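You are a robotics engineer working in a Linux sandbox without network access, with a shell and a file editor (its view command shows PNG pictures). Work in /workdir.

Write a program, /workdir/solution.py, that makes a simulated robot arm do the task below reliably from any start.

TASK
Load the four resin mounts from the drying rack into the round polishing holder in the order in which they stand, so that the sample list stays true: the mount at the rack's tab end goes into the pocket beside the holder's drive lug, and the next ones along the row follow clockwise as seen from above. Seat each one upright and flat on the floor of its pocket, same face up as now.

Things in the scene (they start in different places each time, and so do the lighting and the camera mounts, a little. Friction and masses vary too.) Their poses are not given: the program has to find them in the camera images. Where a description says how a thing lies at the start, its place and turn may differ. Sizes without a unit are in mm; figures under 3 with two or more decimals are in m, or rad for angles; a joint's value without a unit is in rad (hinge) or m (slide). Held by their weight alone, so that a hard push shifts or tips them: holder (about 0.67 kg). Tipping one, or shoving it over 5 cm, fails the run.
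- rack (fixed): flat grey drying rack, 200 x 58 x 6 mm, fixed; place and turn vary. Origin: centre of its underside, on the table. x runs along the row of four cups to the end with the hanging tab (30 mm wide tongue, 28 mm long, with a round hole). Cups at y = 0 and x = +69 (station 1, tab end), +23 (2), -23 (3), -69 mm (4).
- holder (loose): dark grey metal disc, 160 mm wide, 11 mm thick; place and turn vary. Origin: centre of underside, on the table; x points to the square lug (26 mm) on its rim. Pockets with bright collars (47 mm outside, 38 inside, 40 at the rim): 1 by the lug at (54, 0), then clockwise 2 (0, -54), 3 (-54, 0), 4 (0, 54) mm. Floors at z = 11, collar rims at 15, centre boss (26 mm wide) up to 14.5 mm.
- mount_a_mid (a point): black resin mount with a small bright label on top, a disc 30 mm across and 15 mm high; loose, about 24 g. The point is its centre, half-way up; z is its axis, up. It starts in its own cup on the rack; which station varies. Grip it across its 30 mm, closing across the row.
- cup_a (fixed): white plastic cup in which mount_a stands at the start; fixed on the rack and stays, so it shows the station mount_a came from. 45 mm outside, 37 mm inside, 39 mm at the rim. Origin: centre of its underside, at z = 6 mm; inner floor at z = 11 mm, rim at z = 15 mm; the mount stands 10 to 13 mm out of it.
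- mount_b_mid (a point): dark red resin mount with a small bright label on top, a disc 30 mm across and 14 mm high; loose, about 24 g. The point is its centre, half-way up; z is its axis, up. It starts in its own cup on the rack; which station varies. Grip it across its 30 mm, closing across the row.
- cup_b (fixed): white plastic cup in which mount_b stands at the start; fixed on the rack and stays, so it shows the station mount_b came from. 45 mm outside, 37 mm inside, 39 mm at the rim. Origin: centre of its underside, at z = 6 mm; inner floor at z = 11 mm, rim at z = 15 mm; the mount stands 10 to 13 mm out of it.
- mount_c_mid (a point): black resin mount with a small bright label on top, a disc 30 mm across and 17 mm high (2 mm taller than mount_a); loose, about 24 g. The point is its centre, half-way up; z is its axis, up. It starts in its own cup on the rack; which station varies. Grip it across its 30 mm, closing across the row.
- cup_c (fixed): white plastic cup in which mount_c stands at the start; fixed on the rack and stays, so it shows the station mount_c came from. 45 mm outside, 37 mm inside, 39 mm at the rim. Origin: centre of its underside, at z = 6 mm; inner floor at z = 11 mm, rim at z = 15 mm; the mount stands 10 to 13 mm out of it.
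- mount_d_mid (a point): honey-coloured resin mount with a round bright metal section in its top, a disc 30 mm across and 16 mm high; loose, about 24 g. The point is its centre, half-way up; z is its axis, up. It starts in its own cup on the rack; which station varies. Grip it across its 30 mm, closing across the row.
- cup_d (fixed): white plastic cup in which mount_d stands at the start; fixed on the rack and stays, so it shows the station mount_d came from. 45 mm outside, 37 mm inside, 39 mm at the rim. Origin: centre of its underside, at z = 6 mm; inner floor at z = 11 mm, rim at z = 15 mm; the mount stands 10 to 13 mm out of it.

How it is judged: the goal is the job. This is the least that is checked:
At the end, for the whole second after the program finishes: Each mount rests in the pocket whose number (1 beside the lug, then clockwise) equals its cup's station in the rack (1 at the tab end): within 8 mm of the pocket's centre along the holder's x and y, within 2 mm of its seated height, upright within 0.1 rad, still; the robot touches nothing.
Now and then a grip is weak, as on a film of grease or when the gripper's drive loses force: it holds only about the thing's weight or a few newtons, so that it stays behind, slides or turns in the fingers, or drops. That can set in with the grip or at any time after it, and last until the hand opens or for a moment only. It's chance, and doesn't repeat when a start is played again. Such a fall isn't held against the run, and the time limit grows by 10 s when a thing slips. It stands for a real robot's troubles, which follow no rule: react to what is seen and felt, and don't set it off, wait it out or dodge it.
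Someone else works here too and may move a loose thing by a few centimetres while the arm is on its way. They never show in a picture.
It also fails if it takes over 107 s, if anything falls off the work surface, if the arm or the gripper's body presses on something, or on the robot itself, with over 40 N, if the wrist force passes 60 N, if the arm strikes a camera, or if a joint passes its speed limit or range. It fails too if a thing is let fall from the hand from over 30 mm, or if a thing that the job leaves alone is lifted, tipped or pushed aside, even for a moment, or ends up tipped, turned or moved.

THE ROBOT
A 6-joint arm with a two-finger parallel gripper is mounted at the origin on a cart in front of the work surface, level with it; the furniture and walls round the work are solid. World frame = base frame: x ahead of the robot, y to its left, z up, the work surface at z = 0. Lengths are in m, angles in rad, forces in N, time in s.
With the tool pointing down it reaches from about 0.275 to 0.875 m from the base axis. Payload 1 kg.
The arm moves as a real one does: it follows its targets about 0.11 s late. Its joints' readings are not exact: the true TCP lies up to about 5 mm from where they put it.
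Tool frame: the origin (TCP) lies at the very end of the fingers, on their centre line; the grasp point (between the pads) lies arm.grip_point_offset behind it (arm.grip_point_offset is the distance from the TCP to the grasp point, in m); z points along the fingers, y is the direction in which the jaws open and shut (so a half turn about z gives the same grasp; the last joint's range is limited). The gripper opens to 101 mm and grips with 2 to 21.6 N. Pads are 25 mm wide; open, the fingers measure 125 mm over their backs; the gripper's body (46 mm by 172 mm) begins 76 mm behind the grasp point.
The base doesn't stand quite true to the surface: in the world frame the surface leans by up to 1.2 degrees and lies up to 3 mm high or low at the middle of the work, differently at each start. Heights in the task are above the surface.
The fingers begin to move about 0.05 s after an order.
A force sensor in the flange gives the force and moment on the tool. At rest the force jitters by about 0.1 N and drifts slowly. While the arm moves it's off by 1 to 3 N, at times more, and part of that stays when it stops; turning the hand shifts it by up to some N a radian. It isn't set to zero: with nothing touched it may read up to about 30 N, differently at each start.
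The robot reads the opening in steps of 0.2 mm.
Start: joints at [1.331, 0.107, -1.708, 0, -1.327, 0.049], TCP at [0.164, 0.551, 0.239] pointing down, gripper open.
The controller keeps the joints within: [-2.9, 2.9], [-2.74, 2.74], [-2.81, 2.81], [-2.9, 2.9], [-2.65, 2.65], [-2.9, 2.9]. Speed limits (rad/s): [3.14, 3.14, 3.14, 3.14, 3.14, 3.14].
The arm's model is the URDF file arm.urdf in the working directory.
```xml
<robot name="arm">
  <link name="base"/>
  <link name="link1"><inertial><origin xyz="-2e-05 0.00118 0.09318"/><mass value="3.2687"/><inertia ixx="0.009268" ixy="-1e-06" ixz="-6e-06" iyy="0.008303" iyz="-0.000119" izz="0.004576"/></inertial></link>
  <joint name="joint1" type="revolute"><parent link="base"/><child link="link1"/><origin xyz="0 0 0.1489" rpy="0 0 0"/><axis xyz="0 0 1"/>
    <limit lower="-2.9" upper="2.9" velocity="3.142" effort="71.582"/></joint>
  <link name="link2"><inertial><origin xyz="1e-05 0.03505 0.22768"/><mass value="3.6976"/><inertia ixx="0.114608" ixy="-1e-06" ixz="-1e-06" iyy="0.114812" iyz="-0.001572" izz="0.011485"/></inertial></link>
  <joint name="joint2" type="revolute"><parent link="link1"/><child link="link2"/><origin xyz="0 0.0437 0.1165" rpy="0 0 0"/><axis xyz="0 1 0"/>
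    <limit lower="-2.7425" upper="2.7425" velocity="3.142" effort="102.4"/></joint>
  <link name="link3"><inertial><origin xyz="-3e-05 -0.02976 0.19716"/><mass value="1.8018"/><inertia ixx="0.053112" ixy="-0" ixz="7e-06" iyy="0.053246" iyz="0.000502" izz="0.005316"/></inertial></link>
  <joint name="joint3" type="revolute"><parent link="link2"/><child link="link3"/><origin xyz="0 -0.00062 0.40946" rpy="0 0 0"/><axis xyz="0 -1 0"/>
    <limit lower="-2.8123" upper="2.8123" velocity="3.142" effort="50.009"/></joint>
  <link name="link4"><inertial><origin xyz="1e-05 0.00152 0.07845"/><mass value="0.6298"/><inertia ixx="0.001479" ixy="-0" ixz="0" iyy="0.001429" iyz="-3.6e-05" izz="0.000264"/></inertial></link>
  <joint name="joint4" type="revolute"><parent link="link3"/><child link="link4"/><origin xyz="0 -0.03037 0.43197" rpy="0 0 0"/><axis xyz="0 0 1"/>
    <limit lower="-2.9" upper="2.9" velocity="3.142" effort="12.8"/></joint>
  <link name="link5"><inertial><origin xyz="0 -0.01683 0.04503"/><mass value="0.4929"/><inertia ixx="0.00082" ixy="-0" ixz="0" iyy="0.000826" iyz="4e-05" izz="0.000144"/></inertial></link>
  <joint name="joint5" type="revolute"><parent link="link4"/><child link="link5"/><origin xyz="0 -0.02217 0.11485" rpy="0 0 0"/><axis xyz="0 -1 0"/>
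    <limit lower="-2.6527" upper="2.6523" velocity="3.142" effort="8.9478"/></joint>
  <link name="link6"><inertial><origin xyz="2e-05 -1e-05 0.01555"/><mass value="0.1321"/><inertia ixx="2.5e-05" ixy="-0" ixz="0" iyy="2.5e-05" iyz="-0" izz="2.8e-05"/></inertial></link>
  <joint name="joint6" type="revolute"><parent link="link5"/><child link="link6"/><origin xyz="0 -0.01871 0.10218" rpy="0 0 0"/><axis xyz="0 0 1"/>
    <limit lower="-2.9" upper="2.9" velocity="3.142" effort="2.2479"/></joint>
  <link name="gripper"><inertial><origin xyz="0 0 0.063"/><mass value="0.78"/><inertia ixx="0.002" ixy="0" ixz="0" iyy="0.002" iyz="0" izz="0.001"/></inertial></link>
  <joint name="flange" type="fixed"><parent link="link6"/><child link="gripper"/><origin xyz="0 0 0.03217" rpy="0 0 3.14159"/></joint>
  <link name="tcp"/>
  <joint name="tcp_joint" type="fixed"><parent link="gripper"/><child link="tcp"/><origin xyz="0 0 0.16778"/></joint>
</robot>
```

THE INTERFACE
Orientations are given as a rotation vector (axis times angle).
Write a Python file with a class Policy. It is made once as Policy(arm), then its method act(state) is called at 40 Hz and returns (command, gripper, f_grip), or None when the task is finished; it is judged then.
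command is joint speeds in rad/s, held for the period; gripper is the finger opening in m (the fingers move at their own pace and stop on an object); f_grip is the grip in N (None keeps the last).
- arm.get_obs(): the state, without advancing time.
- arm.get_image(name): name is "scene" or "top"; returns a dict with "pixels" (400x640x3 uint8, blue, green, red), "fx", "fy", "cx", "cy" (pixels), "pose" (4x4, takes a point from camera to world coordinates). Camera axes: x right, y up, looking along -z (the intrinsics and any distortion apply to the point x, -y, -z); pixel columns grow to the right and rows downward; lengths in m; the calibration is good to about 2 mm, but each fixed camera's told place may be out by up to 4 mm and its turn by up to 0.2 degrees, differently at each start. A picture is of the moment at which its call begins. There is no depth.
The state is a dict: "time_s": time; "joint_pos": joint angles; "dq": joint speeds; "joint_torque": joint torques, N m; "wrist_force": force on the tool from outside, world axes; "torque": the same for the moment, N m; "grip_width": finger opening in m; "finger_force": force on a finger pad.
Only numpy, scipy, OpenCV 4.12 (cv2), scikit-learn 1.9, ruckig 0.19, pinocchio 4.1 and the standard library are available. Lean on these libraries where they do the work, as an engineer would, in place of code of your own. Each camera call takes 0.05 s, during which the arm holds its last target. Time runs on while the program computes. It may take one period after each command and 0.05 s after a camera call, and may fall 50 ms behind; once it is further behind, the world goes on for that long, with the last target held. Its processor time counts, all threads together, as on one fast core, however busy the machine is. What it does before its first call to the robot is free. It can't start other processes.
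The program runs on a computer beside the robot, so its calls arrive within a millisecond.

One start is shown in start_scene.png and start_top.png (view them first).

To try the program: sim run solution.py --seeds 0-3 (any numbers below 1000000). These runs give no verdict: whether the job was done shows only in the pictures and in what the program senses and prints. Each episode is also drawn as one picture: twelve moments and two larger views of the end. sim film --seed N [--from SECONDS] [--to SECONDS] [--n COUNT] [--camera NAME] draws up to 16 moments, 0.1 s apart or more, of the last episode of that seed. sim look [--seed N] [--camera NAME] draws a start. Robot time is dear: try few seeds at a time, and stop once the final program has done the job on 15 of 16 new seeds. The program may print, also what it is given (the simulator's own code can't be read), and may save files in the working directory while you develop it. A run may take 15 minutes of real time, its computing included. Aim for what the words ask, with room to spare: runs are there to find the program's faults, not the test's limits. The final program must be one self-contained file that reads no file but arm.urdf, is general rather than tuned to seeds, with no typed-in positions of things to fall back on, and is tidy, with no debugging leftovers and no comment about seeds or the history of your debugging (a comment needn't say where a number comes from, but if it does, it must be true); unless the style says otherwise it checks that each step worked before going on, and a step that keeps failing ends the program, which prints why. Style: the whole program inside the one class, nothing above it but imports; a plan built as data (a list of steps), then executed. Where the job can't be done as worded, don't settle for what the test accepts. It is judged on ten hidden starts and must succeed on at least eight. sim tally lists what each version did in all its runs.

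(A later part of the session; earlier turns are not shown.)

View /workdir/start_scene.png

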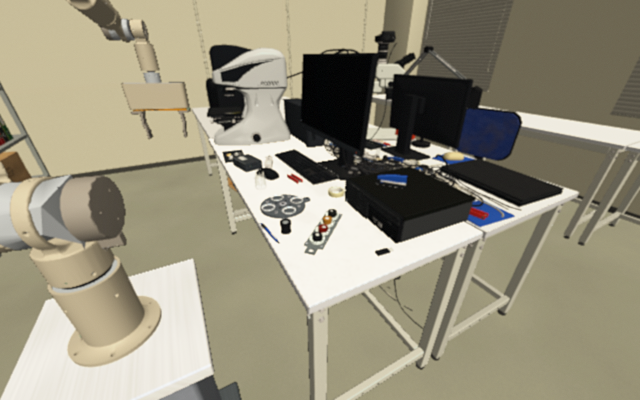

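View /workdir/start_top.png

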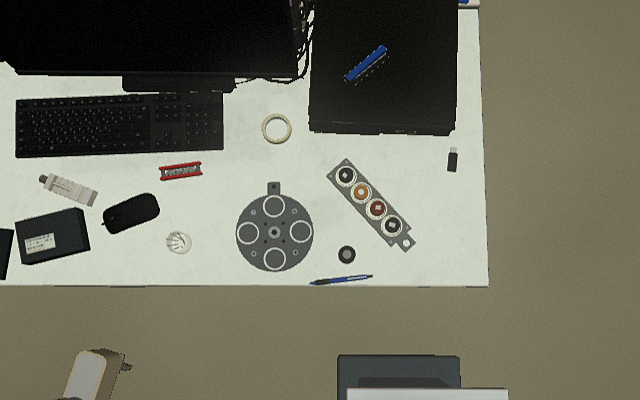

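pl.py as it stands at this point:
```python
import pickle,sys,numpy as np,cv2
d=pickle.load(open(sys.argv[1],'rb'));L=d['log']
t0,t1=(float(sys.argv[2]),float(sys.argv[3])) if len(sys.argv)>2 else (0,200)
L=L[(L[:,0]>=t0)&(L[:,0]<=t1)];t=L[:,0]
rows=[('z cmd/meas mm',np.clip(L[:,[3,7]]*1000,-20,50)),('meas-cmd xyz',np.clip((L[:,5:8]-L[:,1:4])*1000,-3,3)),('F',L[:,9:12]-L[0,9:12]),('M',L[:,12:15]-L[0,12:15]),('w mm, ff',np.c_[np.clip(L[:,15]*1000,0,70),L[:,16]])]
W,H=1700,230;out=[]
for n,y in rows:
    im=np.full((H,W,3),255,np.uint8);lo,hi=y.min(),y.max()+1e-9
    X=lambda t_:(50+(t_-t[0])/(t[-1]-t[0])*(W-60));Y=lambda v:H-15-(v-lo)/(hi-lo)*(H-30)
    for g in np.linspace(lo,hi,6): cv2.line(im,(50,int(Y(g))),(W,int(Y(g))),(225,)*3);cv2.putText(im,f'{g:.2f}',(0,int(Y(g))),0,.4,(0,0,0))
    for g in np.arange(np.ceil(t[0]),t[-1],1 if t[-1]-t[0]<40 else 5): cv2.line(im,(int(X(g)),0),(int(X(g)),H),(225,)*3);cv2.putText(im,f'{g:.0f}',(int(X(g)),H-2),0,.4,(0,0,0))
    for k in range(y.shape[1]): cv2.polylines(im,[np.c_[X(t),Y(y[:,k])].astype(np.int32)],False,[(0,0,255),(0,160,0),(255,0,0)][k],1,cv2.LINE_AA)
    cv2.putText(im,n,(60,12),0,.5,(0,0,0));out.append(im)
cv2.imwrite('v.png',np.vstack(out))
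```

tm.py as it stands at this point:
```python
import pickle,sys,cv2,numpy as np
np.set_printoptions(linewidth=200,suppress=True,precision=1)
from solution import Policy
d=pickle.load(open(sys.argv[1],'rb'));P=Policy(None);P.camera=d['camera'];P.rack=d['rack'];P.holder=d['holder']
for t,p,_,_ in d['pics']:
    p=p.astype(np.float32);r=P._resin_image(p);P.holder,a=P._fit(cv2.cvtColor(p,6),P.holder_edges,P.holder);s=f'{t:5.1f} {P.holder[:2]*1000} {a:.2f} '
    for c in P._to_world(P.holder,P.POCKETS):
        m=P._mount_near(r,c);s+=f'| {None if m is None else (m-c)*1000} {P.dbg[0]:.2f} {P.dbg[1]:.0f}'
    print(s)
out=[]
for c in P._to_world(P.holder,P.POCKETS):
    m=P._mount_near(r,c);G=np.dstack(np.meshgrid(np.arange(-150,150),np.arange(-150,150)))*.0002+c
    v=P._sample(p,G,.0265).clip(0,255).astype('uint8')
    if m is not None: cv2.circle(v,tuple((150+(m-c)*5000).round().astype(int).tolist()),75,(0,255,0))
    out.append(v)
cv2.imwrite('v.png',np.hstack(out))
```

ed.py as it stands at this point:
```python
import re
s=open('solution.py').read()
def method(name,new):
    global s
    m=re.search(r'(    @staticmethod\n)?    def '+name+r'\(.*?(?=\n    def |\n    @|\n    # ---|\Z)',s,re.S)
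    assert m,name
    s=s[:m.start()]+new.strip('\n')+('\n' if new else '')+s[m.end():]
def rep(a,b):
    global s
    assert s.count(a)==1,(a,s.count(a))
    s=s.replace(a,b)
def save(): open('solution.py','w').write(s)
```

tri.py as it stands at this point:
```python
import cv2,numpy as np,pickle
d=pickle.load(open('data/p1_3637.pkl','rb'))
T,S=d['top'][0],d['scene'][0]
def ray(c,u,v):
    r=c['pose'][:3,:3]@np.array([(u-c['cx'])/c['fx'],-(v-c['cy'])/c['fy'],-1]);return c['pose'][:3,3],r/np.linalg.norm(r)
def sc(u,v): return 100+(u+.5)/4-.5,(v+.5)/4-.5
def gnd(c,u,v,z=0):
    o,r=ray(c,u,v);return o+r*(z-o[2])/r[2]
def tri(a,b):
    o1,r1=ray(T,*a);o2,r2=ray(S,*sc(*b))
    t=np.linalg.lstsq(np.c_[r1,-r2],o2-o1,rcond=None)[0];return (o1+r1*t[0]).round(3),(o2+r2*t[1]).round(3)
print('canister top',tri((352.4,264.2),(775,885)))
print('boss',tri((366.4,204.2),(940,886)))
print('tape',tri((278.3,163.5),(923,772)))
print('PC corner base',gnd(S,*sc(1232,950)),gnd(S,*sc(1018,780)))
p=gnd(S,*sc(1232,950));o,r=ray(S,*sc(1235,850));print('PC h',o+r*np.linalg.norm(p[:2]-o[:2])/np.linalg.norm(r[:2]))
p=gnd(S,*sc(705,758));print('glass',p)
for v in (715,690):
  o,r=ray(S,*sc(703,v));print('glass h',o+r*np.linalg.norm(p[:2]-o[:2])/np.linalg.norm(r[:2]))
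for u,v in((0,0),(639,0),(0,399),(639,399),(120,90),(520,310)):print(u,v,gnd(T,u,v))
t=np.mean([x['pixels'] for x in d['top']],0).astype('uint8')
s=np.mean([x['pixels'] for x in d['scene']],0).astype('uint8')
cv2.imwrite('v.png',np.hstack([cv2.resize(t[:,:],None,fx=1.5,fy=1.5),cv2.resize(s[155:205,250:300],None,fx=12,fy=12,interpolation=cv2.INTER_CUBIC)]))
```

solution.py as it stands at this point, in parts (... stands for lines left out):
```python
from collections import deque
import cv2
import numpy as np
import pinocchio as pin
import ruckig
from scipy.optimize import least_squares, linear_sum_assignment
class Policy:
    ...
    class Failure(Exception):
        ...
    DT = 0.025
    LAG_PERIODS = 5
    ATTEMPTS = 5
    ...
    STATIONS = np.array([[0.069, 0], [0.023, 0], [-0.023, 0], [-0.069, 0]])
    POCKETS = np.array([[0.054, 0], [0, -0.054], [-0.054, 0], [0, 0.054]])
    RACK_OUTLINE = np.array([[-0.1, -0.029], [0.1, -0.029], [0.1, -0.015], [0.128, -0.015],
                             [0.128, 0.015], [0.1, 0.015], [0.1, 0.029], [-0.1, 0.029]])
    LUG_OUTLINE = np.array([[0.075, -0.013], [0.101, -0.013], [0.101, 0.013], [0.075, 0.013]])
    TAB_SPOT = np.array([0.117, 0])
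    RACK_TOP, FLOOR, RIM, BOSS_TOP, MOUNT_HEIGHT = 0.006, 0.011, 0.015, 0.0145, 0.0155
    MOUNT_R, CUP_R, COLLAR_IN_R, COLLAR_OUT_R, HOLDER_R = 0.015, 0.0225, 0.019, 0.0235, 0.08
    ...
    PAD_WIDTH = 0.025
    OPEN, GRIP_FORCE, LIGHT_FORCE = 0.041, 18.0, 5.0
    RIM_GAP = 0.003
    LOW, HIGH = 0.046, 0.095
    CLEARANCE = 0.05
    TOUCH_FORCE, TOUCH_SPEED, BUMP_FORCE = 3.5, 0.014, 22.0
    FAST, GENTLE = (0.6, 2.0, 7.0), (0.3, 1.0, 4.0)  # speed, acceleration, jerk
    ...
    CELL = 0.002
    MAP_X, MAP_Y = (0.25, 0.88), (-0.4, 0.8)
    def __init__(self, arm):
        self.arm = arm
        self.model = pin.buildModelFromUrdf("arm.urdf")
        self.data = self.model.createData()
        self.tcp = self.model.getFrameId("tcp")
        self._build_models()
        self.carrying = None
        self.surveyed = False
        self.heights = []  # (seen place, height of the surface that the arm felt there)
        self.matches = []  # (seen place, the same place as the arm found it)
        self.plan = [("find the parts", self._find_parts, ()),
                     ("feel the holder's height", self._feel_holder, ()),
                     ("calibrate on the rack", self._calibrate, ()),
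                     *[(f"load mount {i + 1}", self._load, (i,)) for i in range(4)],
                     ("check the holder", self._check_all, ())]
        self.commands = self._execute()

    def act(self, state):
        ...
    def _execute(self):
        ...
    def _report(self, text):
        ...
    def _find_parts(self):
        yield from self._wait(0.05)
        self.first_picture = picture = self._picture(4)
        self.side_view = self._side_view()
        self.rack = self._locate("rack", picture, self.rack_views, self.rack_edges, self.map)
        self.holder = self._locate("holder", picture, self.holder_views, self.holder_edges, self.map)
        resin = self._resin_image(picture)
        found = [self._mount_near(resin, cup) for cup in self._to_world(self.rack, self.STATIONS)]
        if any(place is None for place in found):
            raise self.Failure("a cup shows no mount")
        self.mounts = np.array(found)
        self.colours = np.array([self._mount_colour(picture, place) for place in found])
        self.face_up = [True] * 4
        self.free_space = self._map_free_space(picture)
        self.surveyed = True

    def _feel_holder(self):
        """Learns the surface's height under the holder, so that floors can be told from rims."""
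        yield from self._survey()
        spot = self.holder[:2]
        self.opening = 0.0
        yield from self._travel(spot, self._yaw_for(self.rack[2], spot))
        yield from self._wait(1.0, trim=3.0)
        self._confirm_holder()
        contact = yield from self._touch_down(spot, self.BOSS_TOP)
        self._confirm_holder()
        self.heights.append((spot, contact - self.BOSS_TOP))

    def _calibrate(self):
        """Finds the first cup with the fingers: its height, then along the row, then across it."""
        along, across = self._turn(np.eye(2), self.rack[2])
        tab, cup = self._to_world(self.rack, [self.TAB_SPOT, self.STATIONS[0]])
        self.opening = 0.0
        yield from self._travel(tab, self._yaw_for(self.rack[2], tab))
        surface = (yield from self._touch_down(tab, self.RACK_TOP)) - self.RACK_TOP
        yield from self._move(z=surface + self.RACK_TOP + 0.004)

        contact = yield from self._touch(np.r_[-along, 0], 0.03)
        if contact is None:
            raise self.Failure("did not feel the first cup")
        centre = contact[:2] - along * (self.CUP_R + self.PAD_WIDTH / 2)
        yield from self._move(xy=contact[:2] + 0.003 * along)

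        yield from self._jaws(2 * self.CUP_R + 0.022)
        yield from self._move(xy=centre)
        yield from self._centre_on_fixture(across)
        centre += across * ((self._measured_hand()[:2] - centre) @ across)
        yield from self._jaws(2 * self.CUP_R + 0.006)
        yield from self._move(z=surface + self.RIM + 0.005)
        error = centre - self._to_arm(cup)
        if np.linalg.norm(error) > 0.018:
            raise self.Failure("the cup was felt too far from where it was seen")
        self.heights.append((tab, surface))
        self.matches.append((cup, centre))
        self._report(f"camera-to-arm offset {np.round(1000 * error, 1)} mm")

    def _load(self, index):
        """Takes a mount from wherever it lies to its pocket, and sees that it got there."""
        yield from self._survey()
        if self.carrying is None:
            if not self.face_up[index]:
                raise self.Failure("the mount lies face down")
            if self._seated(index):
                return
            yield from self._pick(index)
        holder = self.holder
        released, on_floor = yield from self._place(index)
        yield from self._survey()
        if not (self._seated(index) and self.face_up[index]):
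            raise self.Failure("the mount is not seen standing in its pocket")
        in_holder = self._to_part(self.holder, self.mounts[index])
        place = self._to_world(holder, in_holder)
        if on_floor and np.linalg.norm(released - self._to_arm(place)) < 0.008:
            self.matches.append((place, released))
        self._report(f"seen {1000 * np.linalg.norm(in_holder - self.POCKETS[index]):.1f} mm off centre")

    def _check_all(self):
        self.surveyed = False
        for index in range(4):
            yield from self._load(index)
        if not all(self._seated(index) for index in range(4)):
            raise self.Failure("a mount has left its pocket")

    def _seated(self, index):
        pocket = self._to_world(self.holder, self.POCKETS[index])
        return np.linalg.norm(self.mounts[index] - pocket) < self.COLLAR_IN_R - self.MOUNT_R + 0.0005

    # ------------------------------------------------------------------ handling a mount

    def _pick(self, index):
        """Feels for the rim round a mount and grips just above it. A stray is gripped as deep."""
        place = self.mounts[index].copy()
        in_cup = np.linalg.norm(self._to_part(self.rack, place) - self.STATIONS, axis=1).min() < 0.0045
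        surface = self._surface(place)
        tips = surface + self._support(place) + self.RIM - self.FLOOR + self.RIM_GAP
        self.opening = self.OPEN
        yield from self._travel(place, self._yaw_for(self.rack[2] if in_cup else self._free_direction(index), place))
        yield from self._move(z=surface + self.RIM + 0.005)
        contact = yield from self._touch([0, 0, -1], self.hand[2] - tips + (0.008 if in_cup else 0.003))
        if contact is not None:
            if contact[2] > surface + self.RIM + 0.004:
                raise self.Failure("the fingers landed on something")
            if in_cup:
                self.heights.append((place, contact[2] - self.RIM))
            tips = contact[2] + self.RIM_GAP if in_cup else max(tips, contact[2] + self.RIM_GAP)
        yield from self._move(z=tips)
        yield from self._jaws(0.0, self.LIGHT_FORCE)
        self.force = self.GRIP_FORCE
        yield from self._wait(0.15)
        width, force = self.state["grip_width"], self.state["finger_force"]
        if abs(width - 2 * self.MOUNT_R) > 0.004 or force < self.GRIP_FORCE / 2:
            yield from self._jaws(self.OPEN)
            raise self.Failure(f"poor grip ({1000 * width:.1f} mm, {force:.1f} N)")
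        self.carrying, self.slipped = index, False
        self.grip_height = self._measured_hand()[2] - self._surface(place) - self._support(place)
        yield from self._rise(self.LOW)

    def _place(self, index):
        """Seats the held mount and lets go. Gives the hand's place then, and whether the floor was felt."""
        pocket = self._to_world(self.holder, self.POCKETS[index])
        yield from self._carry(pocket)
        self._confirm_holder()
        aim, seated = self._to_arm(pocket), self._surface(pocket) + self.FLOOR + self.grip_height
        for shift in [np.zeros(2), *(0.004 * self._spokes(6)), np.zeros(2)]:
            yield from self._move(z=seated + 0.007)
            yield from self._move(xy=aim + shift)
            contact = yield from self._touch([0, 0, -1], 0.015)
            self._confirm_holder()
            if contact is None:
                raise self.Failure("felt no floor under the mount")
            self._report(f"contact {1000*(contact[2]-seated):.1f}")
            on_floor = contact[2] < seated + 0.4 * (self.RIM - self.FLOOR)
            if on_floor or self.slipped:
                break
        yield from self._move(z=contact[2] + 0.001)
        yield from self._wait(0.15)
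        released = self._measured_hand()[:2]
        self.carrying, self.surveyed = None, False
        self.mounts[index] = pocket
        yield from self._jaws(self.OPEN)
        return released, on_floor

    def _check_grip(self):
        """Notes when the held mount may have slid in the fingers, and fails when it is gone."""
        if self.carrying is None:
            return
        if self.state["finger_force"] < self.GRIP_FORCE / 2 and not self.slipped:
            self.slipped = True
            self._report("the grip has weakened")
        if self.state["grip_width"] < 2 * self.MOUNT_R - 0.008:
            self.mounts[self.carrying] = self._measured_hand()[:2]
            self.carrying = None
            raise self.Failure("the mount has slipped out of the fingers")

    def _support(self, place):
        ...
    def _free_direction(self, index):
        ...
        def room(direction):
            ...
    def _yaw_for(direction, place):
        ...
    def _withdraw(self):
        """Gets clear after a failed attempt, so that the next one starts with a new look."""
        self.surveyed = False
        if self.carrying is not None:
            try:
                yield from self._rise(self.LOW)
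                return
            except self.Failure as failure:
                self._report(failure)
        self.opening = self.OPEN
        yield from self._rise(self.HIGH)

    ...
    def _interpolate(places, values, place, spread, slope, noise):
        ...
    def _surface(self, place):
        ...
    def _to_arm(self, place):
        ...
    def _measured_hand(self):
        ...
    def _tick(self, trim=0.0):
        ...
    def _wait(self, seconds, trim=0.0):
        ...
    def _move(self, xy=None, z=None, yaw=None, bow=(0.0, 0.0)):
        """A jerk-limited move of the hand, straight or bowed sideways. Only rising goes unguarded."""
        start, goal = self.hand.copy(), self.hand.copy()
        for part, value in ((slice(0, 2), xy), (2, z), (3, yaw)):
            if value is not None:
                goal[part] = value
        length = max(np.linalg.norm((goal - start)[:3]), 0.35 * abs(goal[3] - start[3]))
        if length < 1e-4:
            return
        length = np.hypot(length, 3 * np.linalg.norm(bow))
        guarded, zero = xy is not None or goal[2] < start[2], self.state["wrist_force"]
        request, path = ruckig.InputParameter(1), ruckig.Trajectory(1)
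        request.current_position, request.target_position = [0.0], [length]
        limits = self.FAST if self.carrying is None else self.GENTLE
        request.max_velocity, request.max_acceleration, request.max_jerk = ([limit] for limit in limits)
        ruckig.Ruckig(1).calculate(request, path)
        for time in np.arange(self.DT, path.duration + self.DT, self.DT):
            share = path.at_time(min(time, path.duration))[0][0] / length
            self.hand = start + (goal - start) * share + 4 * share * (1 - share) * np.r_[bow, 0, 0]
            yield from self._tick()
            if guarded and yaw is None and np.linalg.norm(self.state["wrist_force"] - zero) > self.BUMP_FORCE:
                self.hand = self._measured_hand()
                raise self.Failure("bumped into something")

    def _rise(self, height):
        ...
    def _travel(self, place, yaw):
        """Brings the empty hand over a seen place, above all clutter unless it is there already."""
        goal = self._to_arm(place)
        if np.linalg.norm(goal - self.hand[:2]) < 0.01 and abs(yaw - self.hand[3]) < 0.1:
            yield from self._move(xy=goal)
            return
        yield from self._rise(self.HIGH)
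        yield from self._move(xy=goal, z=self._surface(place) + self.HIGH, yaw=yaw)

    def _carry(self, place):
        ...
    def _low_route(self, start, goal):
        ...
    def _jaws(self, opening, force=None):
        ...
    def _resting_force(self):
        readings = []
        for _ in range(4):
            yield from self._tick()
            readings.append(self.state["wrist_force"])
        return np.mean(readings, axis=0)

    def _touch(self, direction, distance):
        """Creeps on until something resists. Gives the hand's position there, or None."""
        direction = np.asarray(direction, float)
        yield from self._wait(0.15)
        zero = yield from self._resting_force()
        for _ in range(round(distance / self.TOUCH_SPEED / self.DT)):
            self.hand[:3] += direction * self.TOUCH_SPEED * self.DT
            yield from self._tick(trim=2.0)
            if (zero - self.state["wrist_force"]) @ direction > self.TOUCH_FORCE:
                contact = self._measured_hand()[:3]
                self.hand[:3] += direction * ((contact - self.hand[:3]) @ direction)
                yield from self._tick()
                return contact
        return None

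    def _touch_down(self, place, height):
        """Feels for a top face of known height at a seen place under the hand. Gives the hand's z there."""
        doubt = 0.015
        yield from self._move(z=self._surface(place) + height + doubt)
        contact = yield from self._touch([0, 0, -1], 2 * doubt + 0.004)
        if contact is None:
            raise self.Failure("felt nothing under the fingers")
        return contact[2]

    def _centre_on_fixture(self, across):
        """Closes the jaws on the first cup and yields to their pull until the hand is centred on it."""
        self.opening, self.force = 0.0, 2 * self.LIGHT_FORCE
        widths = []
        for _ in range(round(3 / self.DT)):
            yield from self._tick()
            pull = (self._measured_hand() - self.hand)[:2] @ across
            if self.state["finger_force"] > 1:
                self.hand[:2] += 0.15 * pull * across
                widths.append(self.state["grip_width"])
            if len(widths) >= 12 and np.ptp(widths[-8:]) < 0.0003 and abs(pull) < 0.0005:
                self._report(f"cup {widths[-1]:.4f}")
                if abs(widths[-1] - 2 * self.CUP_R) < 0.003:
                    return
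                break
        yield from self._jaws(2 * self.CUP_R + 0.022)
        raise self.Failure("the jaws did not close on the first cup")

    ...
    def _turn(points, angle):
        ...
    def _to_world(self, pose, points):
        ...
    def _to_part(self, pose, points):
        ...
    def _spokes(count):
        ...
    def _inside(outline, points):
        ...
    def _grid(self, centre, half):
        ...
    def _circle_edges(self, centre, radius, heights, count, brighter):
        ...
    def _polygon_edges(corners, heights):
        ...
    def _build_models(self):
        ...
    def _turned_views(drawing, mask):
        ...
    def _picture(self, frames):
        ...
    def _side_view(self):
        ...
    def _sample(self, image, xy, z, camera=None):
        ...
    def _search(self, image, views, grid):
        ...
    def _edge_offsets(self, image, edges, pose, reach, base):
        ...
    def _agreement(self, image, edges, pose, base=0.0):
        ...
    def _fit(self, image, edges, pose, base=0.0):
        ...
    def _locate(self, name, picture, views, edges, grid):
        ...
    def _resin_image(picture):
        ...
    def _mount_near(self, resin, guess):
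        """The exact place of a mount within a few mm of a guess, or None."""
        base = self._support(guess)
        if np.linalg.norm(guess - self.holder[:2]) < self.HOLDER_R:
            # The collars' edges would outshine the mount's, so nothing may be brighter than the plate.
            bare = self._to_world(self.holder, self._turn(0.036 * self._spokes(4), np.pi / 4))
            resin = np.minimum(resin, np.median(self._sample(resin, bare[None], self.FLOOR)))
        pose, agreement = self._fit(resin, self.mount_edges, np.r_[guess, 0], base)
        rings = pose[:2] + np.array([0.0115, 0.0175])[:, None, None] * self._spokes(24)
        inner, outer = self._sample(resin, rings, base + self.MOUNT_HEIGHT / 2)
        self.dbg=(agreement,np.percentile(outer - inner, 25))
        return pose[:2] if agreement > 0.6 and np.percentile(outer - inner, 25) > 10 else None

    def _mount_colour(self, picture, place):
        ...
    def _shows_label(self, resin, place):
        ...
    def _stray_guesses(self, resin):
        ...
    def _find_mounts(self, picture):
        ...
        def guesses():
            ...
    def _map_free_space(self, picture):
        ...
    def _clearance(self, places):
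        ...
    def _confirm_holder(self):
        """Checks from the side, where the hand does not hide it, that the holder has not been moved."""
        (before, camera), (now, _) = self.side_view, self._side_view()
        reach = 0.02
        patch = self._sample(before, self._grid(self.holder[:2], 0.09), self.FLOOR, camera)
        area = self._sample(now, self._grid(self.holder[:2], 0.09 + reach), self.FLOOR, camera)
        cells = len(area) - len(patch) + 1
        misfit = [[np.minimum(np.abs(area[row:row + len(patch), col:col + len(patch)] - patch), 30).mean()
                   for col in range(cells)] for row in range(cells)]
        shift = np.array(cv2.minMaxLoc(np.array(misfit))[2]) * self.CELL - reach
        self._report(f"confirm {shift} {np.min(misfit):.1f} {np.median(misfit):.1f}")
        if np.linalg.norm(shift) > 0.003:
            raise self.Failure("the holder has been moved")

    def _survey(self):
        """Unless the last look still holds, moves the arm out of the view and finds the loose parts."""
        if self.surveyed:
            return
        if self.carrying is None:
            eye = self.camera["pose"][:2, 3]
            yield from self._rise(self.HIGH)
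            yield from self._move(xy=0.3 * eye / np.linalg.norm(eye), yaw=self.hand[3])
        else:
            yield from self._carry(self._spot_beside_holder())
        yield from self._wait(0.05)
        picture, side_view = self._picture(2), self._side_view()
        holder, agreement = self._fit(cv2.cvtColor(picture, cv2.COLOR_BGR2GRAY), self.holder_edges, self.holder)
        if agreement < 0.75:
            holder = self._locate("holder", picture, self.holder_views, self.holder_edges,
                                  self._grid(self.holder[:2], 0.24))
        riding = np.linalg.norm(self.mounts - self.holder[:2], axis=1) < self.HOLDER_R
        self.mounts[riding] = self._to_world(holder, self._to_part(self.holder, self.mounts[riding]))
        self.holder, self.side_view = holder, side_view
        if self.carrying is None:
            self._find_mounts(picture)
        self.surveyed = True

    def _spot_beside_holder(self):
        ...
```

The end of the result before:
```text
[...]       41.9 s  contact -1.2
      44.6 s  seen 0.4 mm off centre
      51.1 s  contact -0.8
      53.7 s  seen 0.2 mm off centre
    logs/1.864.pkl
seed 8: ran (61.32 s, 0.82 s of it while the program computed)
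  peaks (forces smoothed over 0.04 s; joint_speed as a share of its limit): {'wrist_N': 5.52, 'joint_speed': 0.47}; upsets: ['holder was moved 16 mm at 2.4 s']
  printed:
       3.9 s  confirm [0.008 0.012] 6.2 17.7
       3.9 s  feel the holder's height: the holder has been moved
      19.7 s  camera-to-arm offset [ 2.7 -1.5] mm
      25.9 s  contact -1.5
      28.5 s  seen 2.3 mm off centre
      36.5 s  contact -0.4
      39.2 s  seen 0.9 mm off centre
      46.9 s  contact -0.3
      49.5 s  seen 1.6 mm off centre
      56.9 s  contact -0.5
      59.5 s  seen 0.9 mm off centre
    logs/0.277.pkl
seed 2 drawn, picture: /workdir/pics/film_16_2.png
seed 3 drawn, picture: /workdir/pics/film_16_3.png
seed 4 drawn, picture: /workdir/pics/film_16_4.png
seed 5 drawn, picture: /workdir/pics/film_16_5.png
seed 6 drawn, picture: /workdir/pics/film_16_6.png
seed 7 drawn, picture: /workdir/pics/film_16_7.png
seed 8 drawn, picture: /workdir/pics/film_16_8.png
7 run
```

```bash
cd /workdir; python3 pl.py logs/1.864.pkl 5 25;python3 tm.py logs/1.864.pkl; cp v.png v1.png; python3 pl.py logs/1.864.pkl 5 25; python3 -c "
import pickle,numpy as np,glob
np.set_printoptions(linewidth=200,suppress=True,precision=1)
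for f in glob.glob('logs/*.pkl'):
  d=pickle.load(open(f,'rb'));L=d['log'];r=d['rack'][2];R=np.array([[np.cos(r),-np.sin(r)],[np.sin(r),np.cos(r)]])
  m=d['matches']
  if m: print(f,'(along,across) rel. to cup',[((b-a-(m[0][1]-m[0][0]))@R)*1000 for a,b in m[1:]],round(r,2),[round(float(b)*1000,1) for a,b in d['heights']])
"
```

View /workdir/v.png

View /workdir/pics/film_16_7.png

```text
  0.1 [505.8 335.9] 0.98 | None 0.28 -2| None 0.44 -4| None 0.41 -4| None 0.25 -2
 23.8 [507.3 336.1] 0.98 | [-4.  -1.1] 1.00 127| None 0.38 -1| None 0.41 -2| None 0.34 -1
 33.6 [507.3 336.1] 0.97 | [-3.9 -1.1] 1.00 129| [-0.1  1.4] 1.00 102| None 0.41 -0| None 0.31 -1
 44.6 [507.3 336.2] 0.92 | [-3.9 -1.1] 1.00 130| [-0.1  1.4] 1.00 101| [-0.5 -0.2] 1.00 75| None 0.19 -2
 53.7 [507.3 336.1] 0.85 | [-3.9 -1.1] 1.00 129| [-0.1  1.4] 1.00 101| [-0.5 -0.2] 1.00 78| [-0.1  0.1] 1.00 87
 53.9 [507.3 336.2] 0.85 | [-3.9 -1.1] 1.00 131| [-0.1  1.5] 1.00 101| [-0.5 -0.2] 1.00 75| [-0.3 -0.1] 1.00 84
logs/3.080.pkl (along,across) rel. to cup [array([-1.9, -0.2]), array([-2.7,  0.6]), array([-2.5,  0.6]), array([-2.2,  0.4])] 5.9 [2.7, 1.9, 1.7, 2.0, 2.7, 3.1]
logs/0.782.pkl (along,across) rel. to cup [array([-1.4,  0.4]), array([-0.3,  0.4]), array([-0.2,  0.6])] 3.22 [1.4, 2.5, 1.2, 0.4, -0.0]
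logs/1.864.pkl (along,across) rel. to cup [array([0.4, 2.8]), array([2.4, 1.7]), array([1.5, 1.4]), array([1. , 1.5])] 4.96 [4.4, -1.1, -1.4, -0.8, -0.1, 0.2]
logs/3.145.pkl (along,across) rel. to cup [array([-0.1, -1.1]), array([ 1.3, -1. ]), array([ 1.5, -1.3]), array([-0.3, -1.4])] 0.92 [-1.4, -0.1, -1.6, -2.9, -3.2, -4.4]
logs/8.159.pkl (along,across) rel. to cup [array([ 0.4, -1.2]), array([ 1. , -1.4]), array([ 1.1, -0.6]), array([ 1. , -0.5])] 4.05 [4.6, 4.8, 3.4, 3.6, 3.0, 3.0]
logs/1.207.pkl (along,across) rel. to cup [array([ 0.2, -0. ]), array([ 0.1, -0.6]), array([1.5, 0.7]), array([-0.2,  0.2])] 5.33 [2.4, -2.7, -3.1, -2.5, -1.6, -1.0]
logs/3.638.pkl (along,across) rel. to cup [array([-2.3, -2.7])] 3.64 [2.6, 4.7, 4.9, 4.2, 4.7, 4.9]
logs/0.277.pkl (along,across) rel. to cup [array([2.1, 2.4]), array([2.8, 2.3]), array([2.9, 1.5]), array([2.8, 1.8])] 2.21 [1.0, 1.3, 1.0, 0.7, 0.6, 0.7]
```

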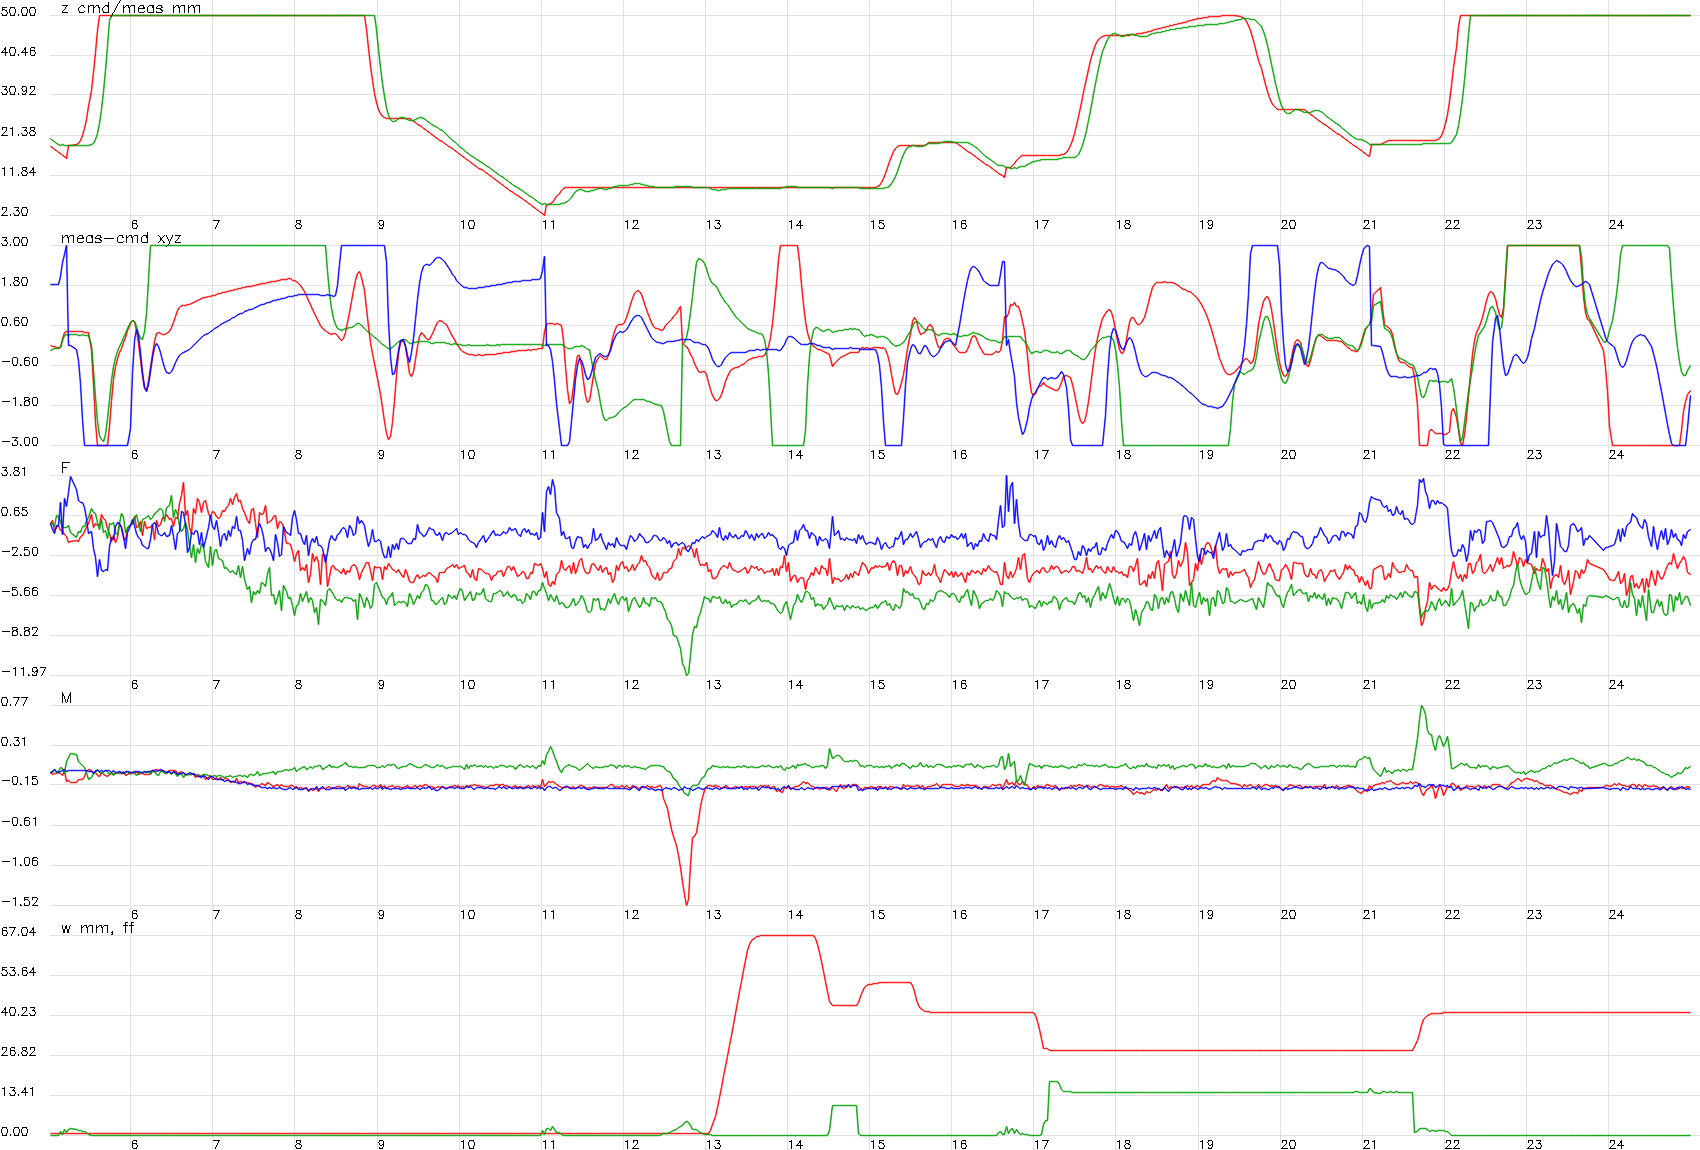

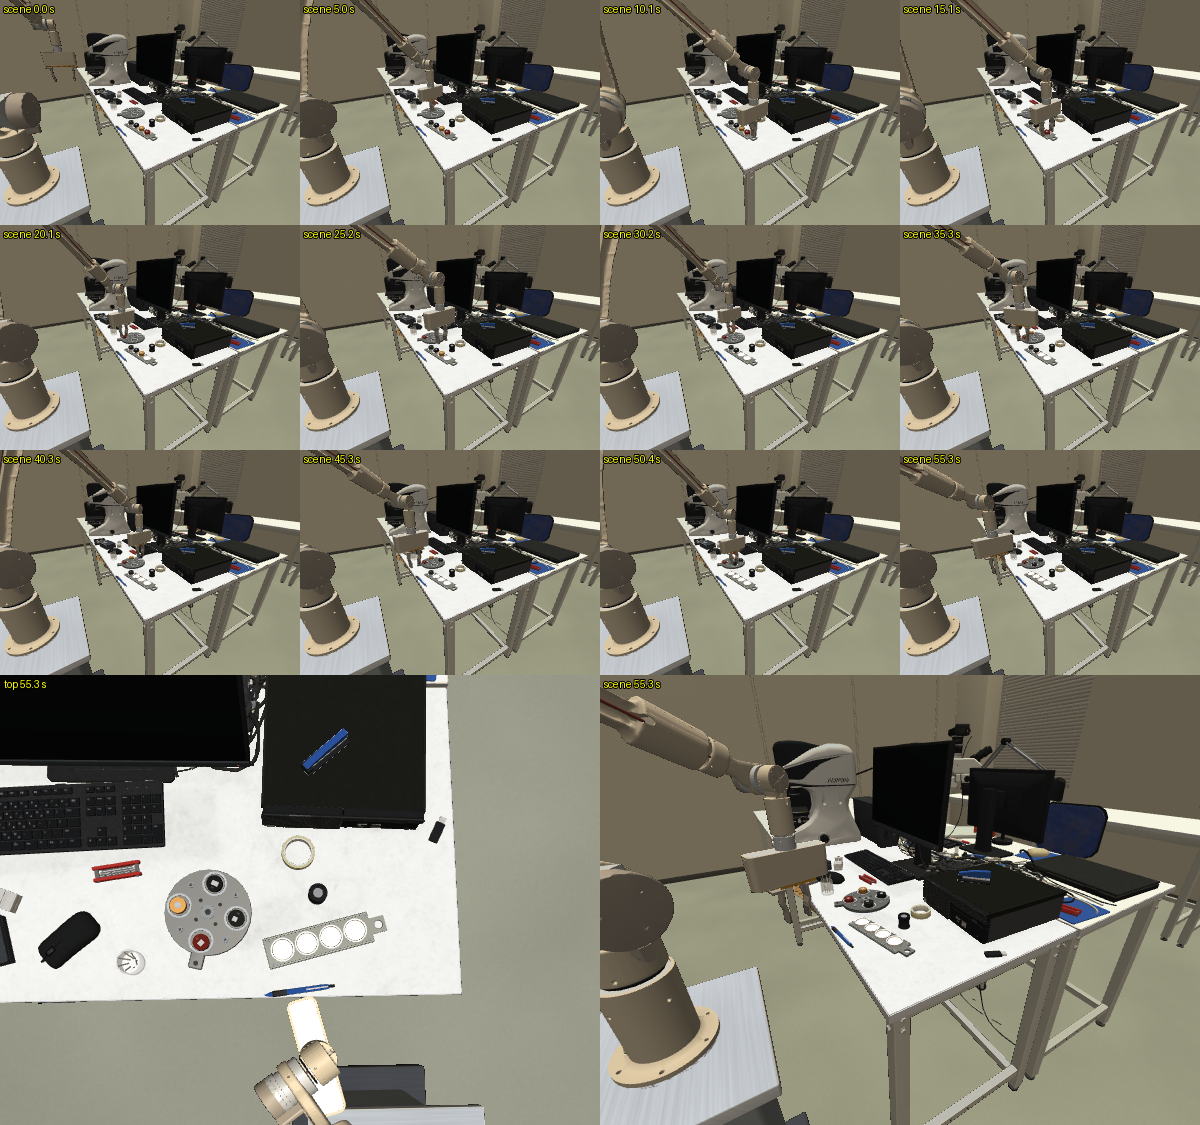

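```bash
cd /workdir; python3 -c "
import cv2,numpy as np,pickle
d=pickle.load(open('data/p1_3637.pkl','rb'))
g=lambda x:(255*(np.mean([i['pixels'] for i in x],0)/255)**.5).astype('uint8')
t,s=g(d['top']),g(d['scene'])
cv2.imwrite('v.png',np.vstack([cv2.resize(t[100:160,290:490],None,fx=8,fy=8,interpolation=cv2.INTER_CUBIC),cv2.resize(s[150:250,320:520],None,fx=8,fy=8,interpolation=cv2.INTER_CUBIC)]))"
```

View /workdir/v.png

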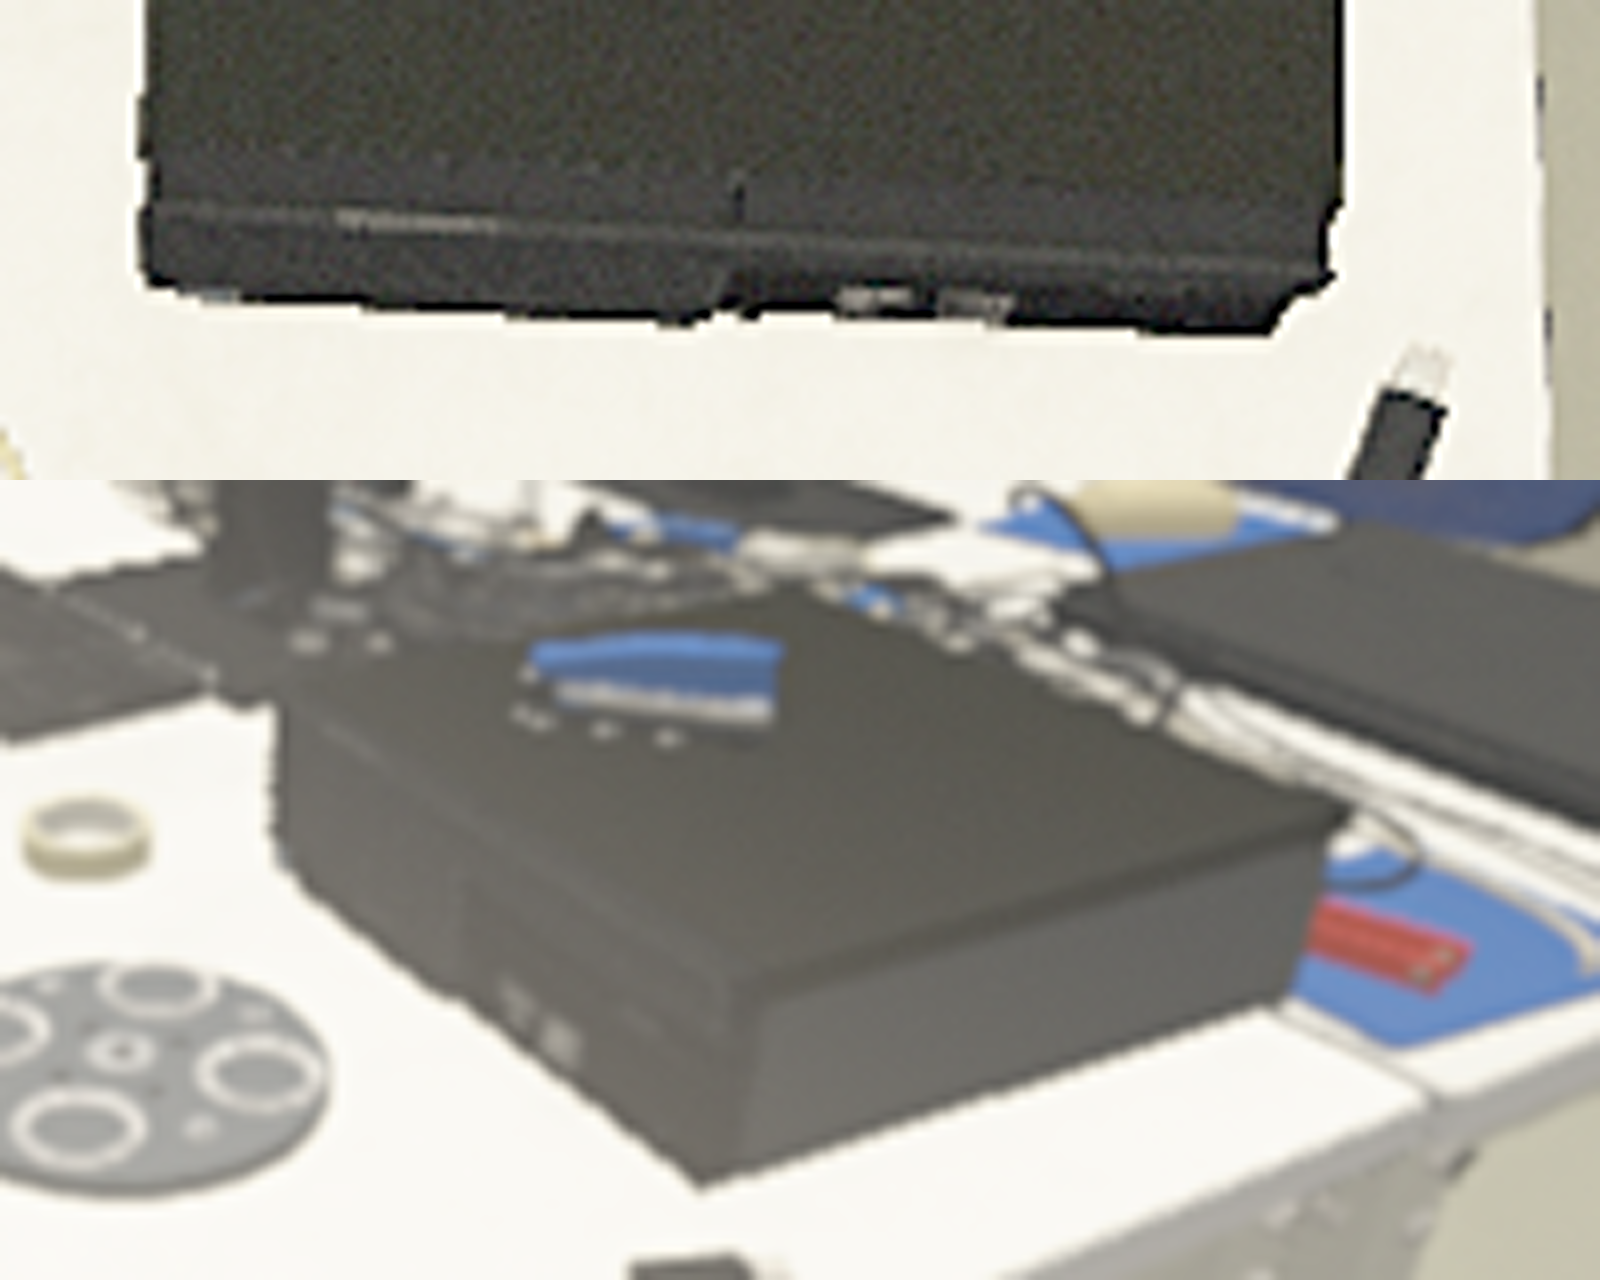

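```bash
cd /workdir; python3 - <<'E'
src=open('tri.py').read().split("print('canister")[0];exec(src)
def sc(u,v): return 320+(u+.5)/8-.5,150+(v-480+.5)/8-.5
tp=lambda u,v:(290+(u+.5)/8-.5,100+(v+.5)/8-.5)
print(tri(tp(1322,268),(735,970)),tri(tp(150,207),(280,690)))
E
cat > e4.py <<'E'
import ed
from ed import method,rep
rep("""        self.face_up = [True] * 4
""","""        self.face_up, self.felt_floor = [True] * 4, [False] * 4
""")
rep("self._travel(spot, self._yaw_for(self.rack[2], spot))","self._travel(spot, self._yaw_for(self.rack[2]))")
rep("self._travel(tab, self._yaw_for(self.rack[2], tab))","self._travel(tab, self._yaw_for(self.rack[2]))")
rep("self._free_direction(index), place))","self._free_direction(index)))")
rep("        self.free_space = self._map","        self.bearing = np.arctan2(*(self.rack + self.holder)[1::-1])\n        self.free_space = self._map")
method('_yaw_for','''
    def _yaw_for(self, direction):
        """Of the two equal grasps, the one that keeps the last joint nearer its middle."""
        return self.bearing + (direction - self.bearing + np.pi / 2) % np.pi - np.pi / 2
''')
method('_seated','''
    def _seated(self, index):
        """Whether a mount is seen in its pocket. Near the collar it could be perched on the rim,
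        so there it only counts if the floor was felt under it."""
        pocket = self._to_world(self.holder, self.POCKETS[index])
        allowed = 0.0045 if self.felt_floor[index] else 0.0028
        return self.face_up[index] and np.linalg.norm(self.mounts[index] - pocket) < allowed
''')
rep("released, on_floor = yield from self._place(index)","released = yield from self._place(index)")
rep("if not (self._seated(index) and self.face_up[index]):","if not self._seated(index):")
rep("if on_floor and np.linalg","if self.felt_floor[index] and np.linalg")
rep("        self.carrying, self.slipped = index, False\n","        self.carrying, self.slipped, self.felt_floor[index] = index, False, False\n")
method('_place','''
    def _place(self, index):
        """Seats the held mount and lets go. Gives the hand's place at that moment.

        A mount that stops short of the floor is tried a little to each side, unless it is known to
        have slid in the fingers, which makes it stop short anyway.
        """
        pocket = self._to_world(self.holder, self.POCKETS[index])
        yield from self._carry(pocket)
        self._confirm_holder()
        aim, surface = self._to_arm(pocket), self._surface(pocket)
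        seated, depth = surface + self.FLOOR + self.grip_height, self.RIM - self.FLOOR
        above = seated + depth + 0.003
        for shift in [np.zeros(2), *(0.004 * self._spokes(6)), np.zeros(2)]:
            yield from self._move(z=above)
            yield from self._move(xy=aim + shift)
            contact = yield from self._touch([0, 0, -1], above - seated + 0.009)
            self._confirm_holder()
            if contact is None:
                raise self.Failure("felt no floor under the mount")
            on_floor = contact[2] < seated + 0.4 * depth
            if on_floor or self.slipped:
                break
            self._report(f"the mount stopped {1000 * (contact[2] - seated):.1f} mm high")
            above = contact[2] + depth + 0.002
        yield from self._move(z=max(contact[2] + 0.0015, surface + self.RIM + self.RIM_GAP))
        yield from self._wait(0.15)
        released = self._measured_hand()[:2]
        self.carrying, self.surveyed = None, False
        self.mounts[index], self.felt_floor[index] = pocket, on_floor and not self.slipped
        yield from self._jaws(self.OPEN)
        return released
''')
rep("""            self.carrying = None
            raise self.Failure("the mount has slipped""","""            self.carrying, self.opening = None, self.OPEN
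            raise self.Failure("the mount has slipped""")
rep("""        self.opening = self.OPEN
        yield from self._rise(self.HIGH)
""","""        yield from self._rise(self.HIGH)
""")
rep("straight or bowed sideways. Only rising goes unguarded.\"\"\"","straight or bowed sideways.\n\n        It stops at a bump, except when rising clear or when turning, which shifts the force reading.\n        \"\"\"")
rep('guarded, zero = xy is not None or goal[2] < start[2], self.state["wrist_force"]','guarded = yaw is None and (xy is not None or goal[2] < start[2])\n        zero = self.state["wrist_force"]')
rep("if guarded and yaw is None and","if guarded and")
rep(", yaw=self.hand[3])",")")
method('_touch','''
    def _touch(self, direction, distance):
        """Creeps on until something resists and the hand stalls. Gives its position there, or None."""
        direction, stride = np.asarray(direction, float), self.TOUCH_SPEED * self.DT
        yield from self._wait(0.15)
        zero = yield from self._resting_force()
        track = deque([self._measured_hand()[:3]], maxlen=3)
        for _ in range(round(distance / stride)):
            self.hand[:3] += direction * stride
            yield from self._tick(trim=2.0)
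            track.append(self._measured_hand()[:3])
            push = (zero - self.state["wrist_force"]) @ direction
            stalled = (track[-1] - track[0]) @ direction < 1.2 * stride
            if push > (1 if stalled else 2) * self.TOUCH_FORCE:
                self.hand[:3] += direction * ((track[-1] - self.hand[:3]) @ direction)
                yield from self._tick()
                return track[-1]
        return None
''')
rep('''                self._report(f"cup {widths[-1]:.4f}")\n''','')
rep('''        self.dbg=(agreement,np.percentile(outer - inner, 25))\n''','')
rep('''        self._report(f"confirm {shift} {np.min(misfit):.1f} {np.median(misfit):.1f}")\n''','')
ed.save()
E
python3 e4.py
cat > inj.py <<'E'
ns2={}
exec(open('/workdir/dev.py').read(),ns2)
import numpy as np
class Policy(ns2['Policy']):
    """Faults: bad calibration for mount 1, a false 'holder moved' for mount 2, drops of mounts 3 and 4."""
    def __init__(s,arm):
        super().__init__(arm); s.done=set(); s.drop=0; s.rng=None
    def _place(s,i):
        if s.rng is None: s.rng=np.random.default_rng(int(s.rack[0]*1e3))
        if i==0 and 'off' not in s.done:
            s.done.add('off'); a=s.rng.uniform(0,6.28); s.err=.0065*np.array([np.cos(a),np.sin(a)])
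        else: s.err=0
        r=yield from super()._place(i)
        s.err=0
        return r
    err=0
    def _to_arm(s,p): return super()._to_arm(p)+s.err
    def _confirm_holder(s):
        super()._confirm_holder()
        if s.carrying==1 and 'mv' not in s.done:
            s.done.add('mv'); raise s.Failure('INJECTED holder moved')
    def act(s,st):
        r=super().act(st)
        if r is None: return r
        c=s.carrying
        if c in (2,3) and c not in s.done:
            g=s._to_world(s.holder,s.POCKETS[c]); d=np.linalg.norm(s.hand[:2]-g)
            if not hasattr(s,f'f{c}'): setattr(s,f'f{c}',s.rng.uniform(.3,.8)*d if c==2 else s.rng.uniform(.005,.02))
            if d<getattr(s,f'f{c}'): s.done.add(c); s.drop=5; print('INJECTED drop',st['time_s'])
        if s.drop: s.drop-=1; r=(r[0],.033,r[2])
        return r
E
sim run inj.py --seeds 9-11 | grep -v ': done'
```

```text
(array([ 0.66 , -0.053,  0.094]), array([ 0.664, -0.056,  0.095])) (array([0.674, 0.23 , 0.097]), array([0.676, 0.229, 0.097]))
seed 9: ran (92.99 s, 0.52 s of it while the program computed)
  peaks (forces smoothed over 0.04 s; joint_speed as a share of its limit): {'wrist_N': 7.15, 'joint_speed': 0.49}; upsets: ['holder was moved 22 mm at 2.1 s']
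  printed:
       3.7 s  feel the holder's height: the holder has been moved
      18.0 s  camera-to-arm offset [-4.9 -4. ] mm
      25.8 s  seen 4.4 mm off centre
      31.6 s  load mount 2: INJECTED holder moved
      39.3 s  seen 2.5 mm off centre
    INJECTED drop 44.4667
      44.5 s  the grip has weakened
      44.8 s  load mount 3: the mount has slipped out of the fingers
      50.6 s  the grip has weakened
      50.7 s  load mount 3: the mount has slipped out of the fingers
      57.0 s  load mount 3: poor grip (0.4 mm, 0.0 N)
      63.3 s  load mount 3: poor grip (0.4 mm, 0.0 N)
      75.1 s  seen 0.4 mm off centre
    INJECTED drop 80.6417
      80.7 s  the grip has weakened
      81.0 s  load mount 4: the mount has slipped out of the fingers
      91.5 s  seen 1.4 mm off centre
    logs/3.281.pkl
seed 10: ran (51.97 s, 0.57 s of it while the program computed)
  peaks (forces smoothed over 0.04 s; joint_speed as a share of its limit): {'wrist_N': 6.7, 'joint_speed': 0.45}
  printed:
      13.6 s  camera-to-arm offset [-0.5 -4.6] mm
      18.6 s  the mount stopped 3.3 mm high
      20.3 s  the mount stopped 3.8 mm high
      24.7 s  seen 4.0 mm off centre
      28.4 s  the grip has weakened
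      28.8 s  load mount 2: the mount has slipped out of the fingers
      36.0 s  load mount 2: INJECTED holder moved
      42.8 s  seen 1.9 mm off centre
    INJECTED drop 47.6167
      47.7 s  the grip has weakened
      47.9 s  load mount 3: the mount has slipped out of the fingers
      49.7 s  load mount 3: the mount lies face down
      50.1 s  load mount 3: the mount lies face down
      50.3 s  load mount 3: the mount lies face down
      50.5 s  load mount 3: the mount lies face down
      50.5 s  stopping: could not load mount 3 in 5 attempts
    logs/2.441.pkl
seed 11: ran (68.25 s, 0.7 s of it while the program computed)
  peaks (forces smoothed over 0.04 s; joint_speed as a share of its limit): {'wrist_N': 8.09, 'joint_speed': 0.48}
  printed:
      14.9 s  camera-to-arm offset [ 5.8 -2.1] mm
      22.9 s  seen 4.0 mm off centre
      28.3 s  load mount 2: INJECTED holder moved
      35.5 s  seen 3.2 mm off centre
    INJECTED drop 40.425
      40.5 s  the grip has weakened
      40.7 s  load mount 3: the mount has slipped out of the fingers
      46.8 s  load mount 3: poor grip (29.3 mm, 5.8 N)
      58.4 s  seen 0.6 mm off centre
    INJECTED drop 63.975
      64.0 s  the grip has weakened
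      64.3 s  load mount 4: the mount has slipped out of the fingers
      66.2 s  load mount 4: the mount lies face down
      66.4 s  load mount 4: the mount lies face down
      66.6 s  load mount 4: the mount lies face down
      66.8 s  load mount 4: the mount lies face down
      66.8 s  stopping: could not load mount 4 in 5 attempts
    logs/5.120.pkl
seed 9 drawn, picture: /workdir/pics/film_19_9.png
seed 10 drawn, picture: /workdir/pics/film_19_10.png
seed 11 drawn, picture: /workdir/pics/film_19_11.png
3 run
```

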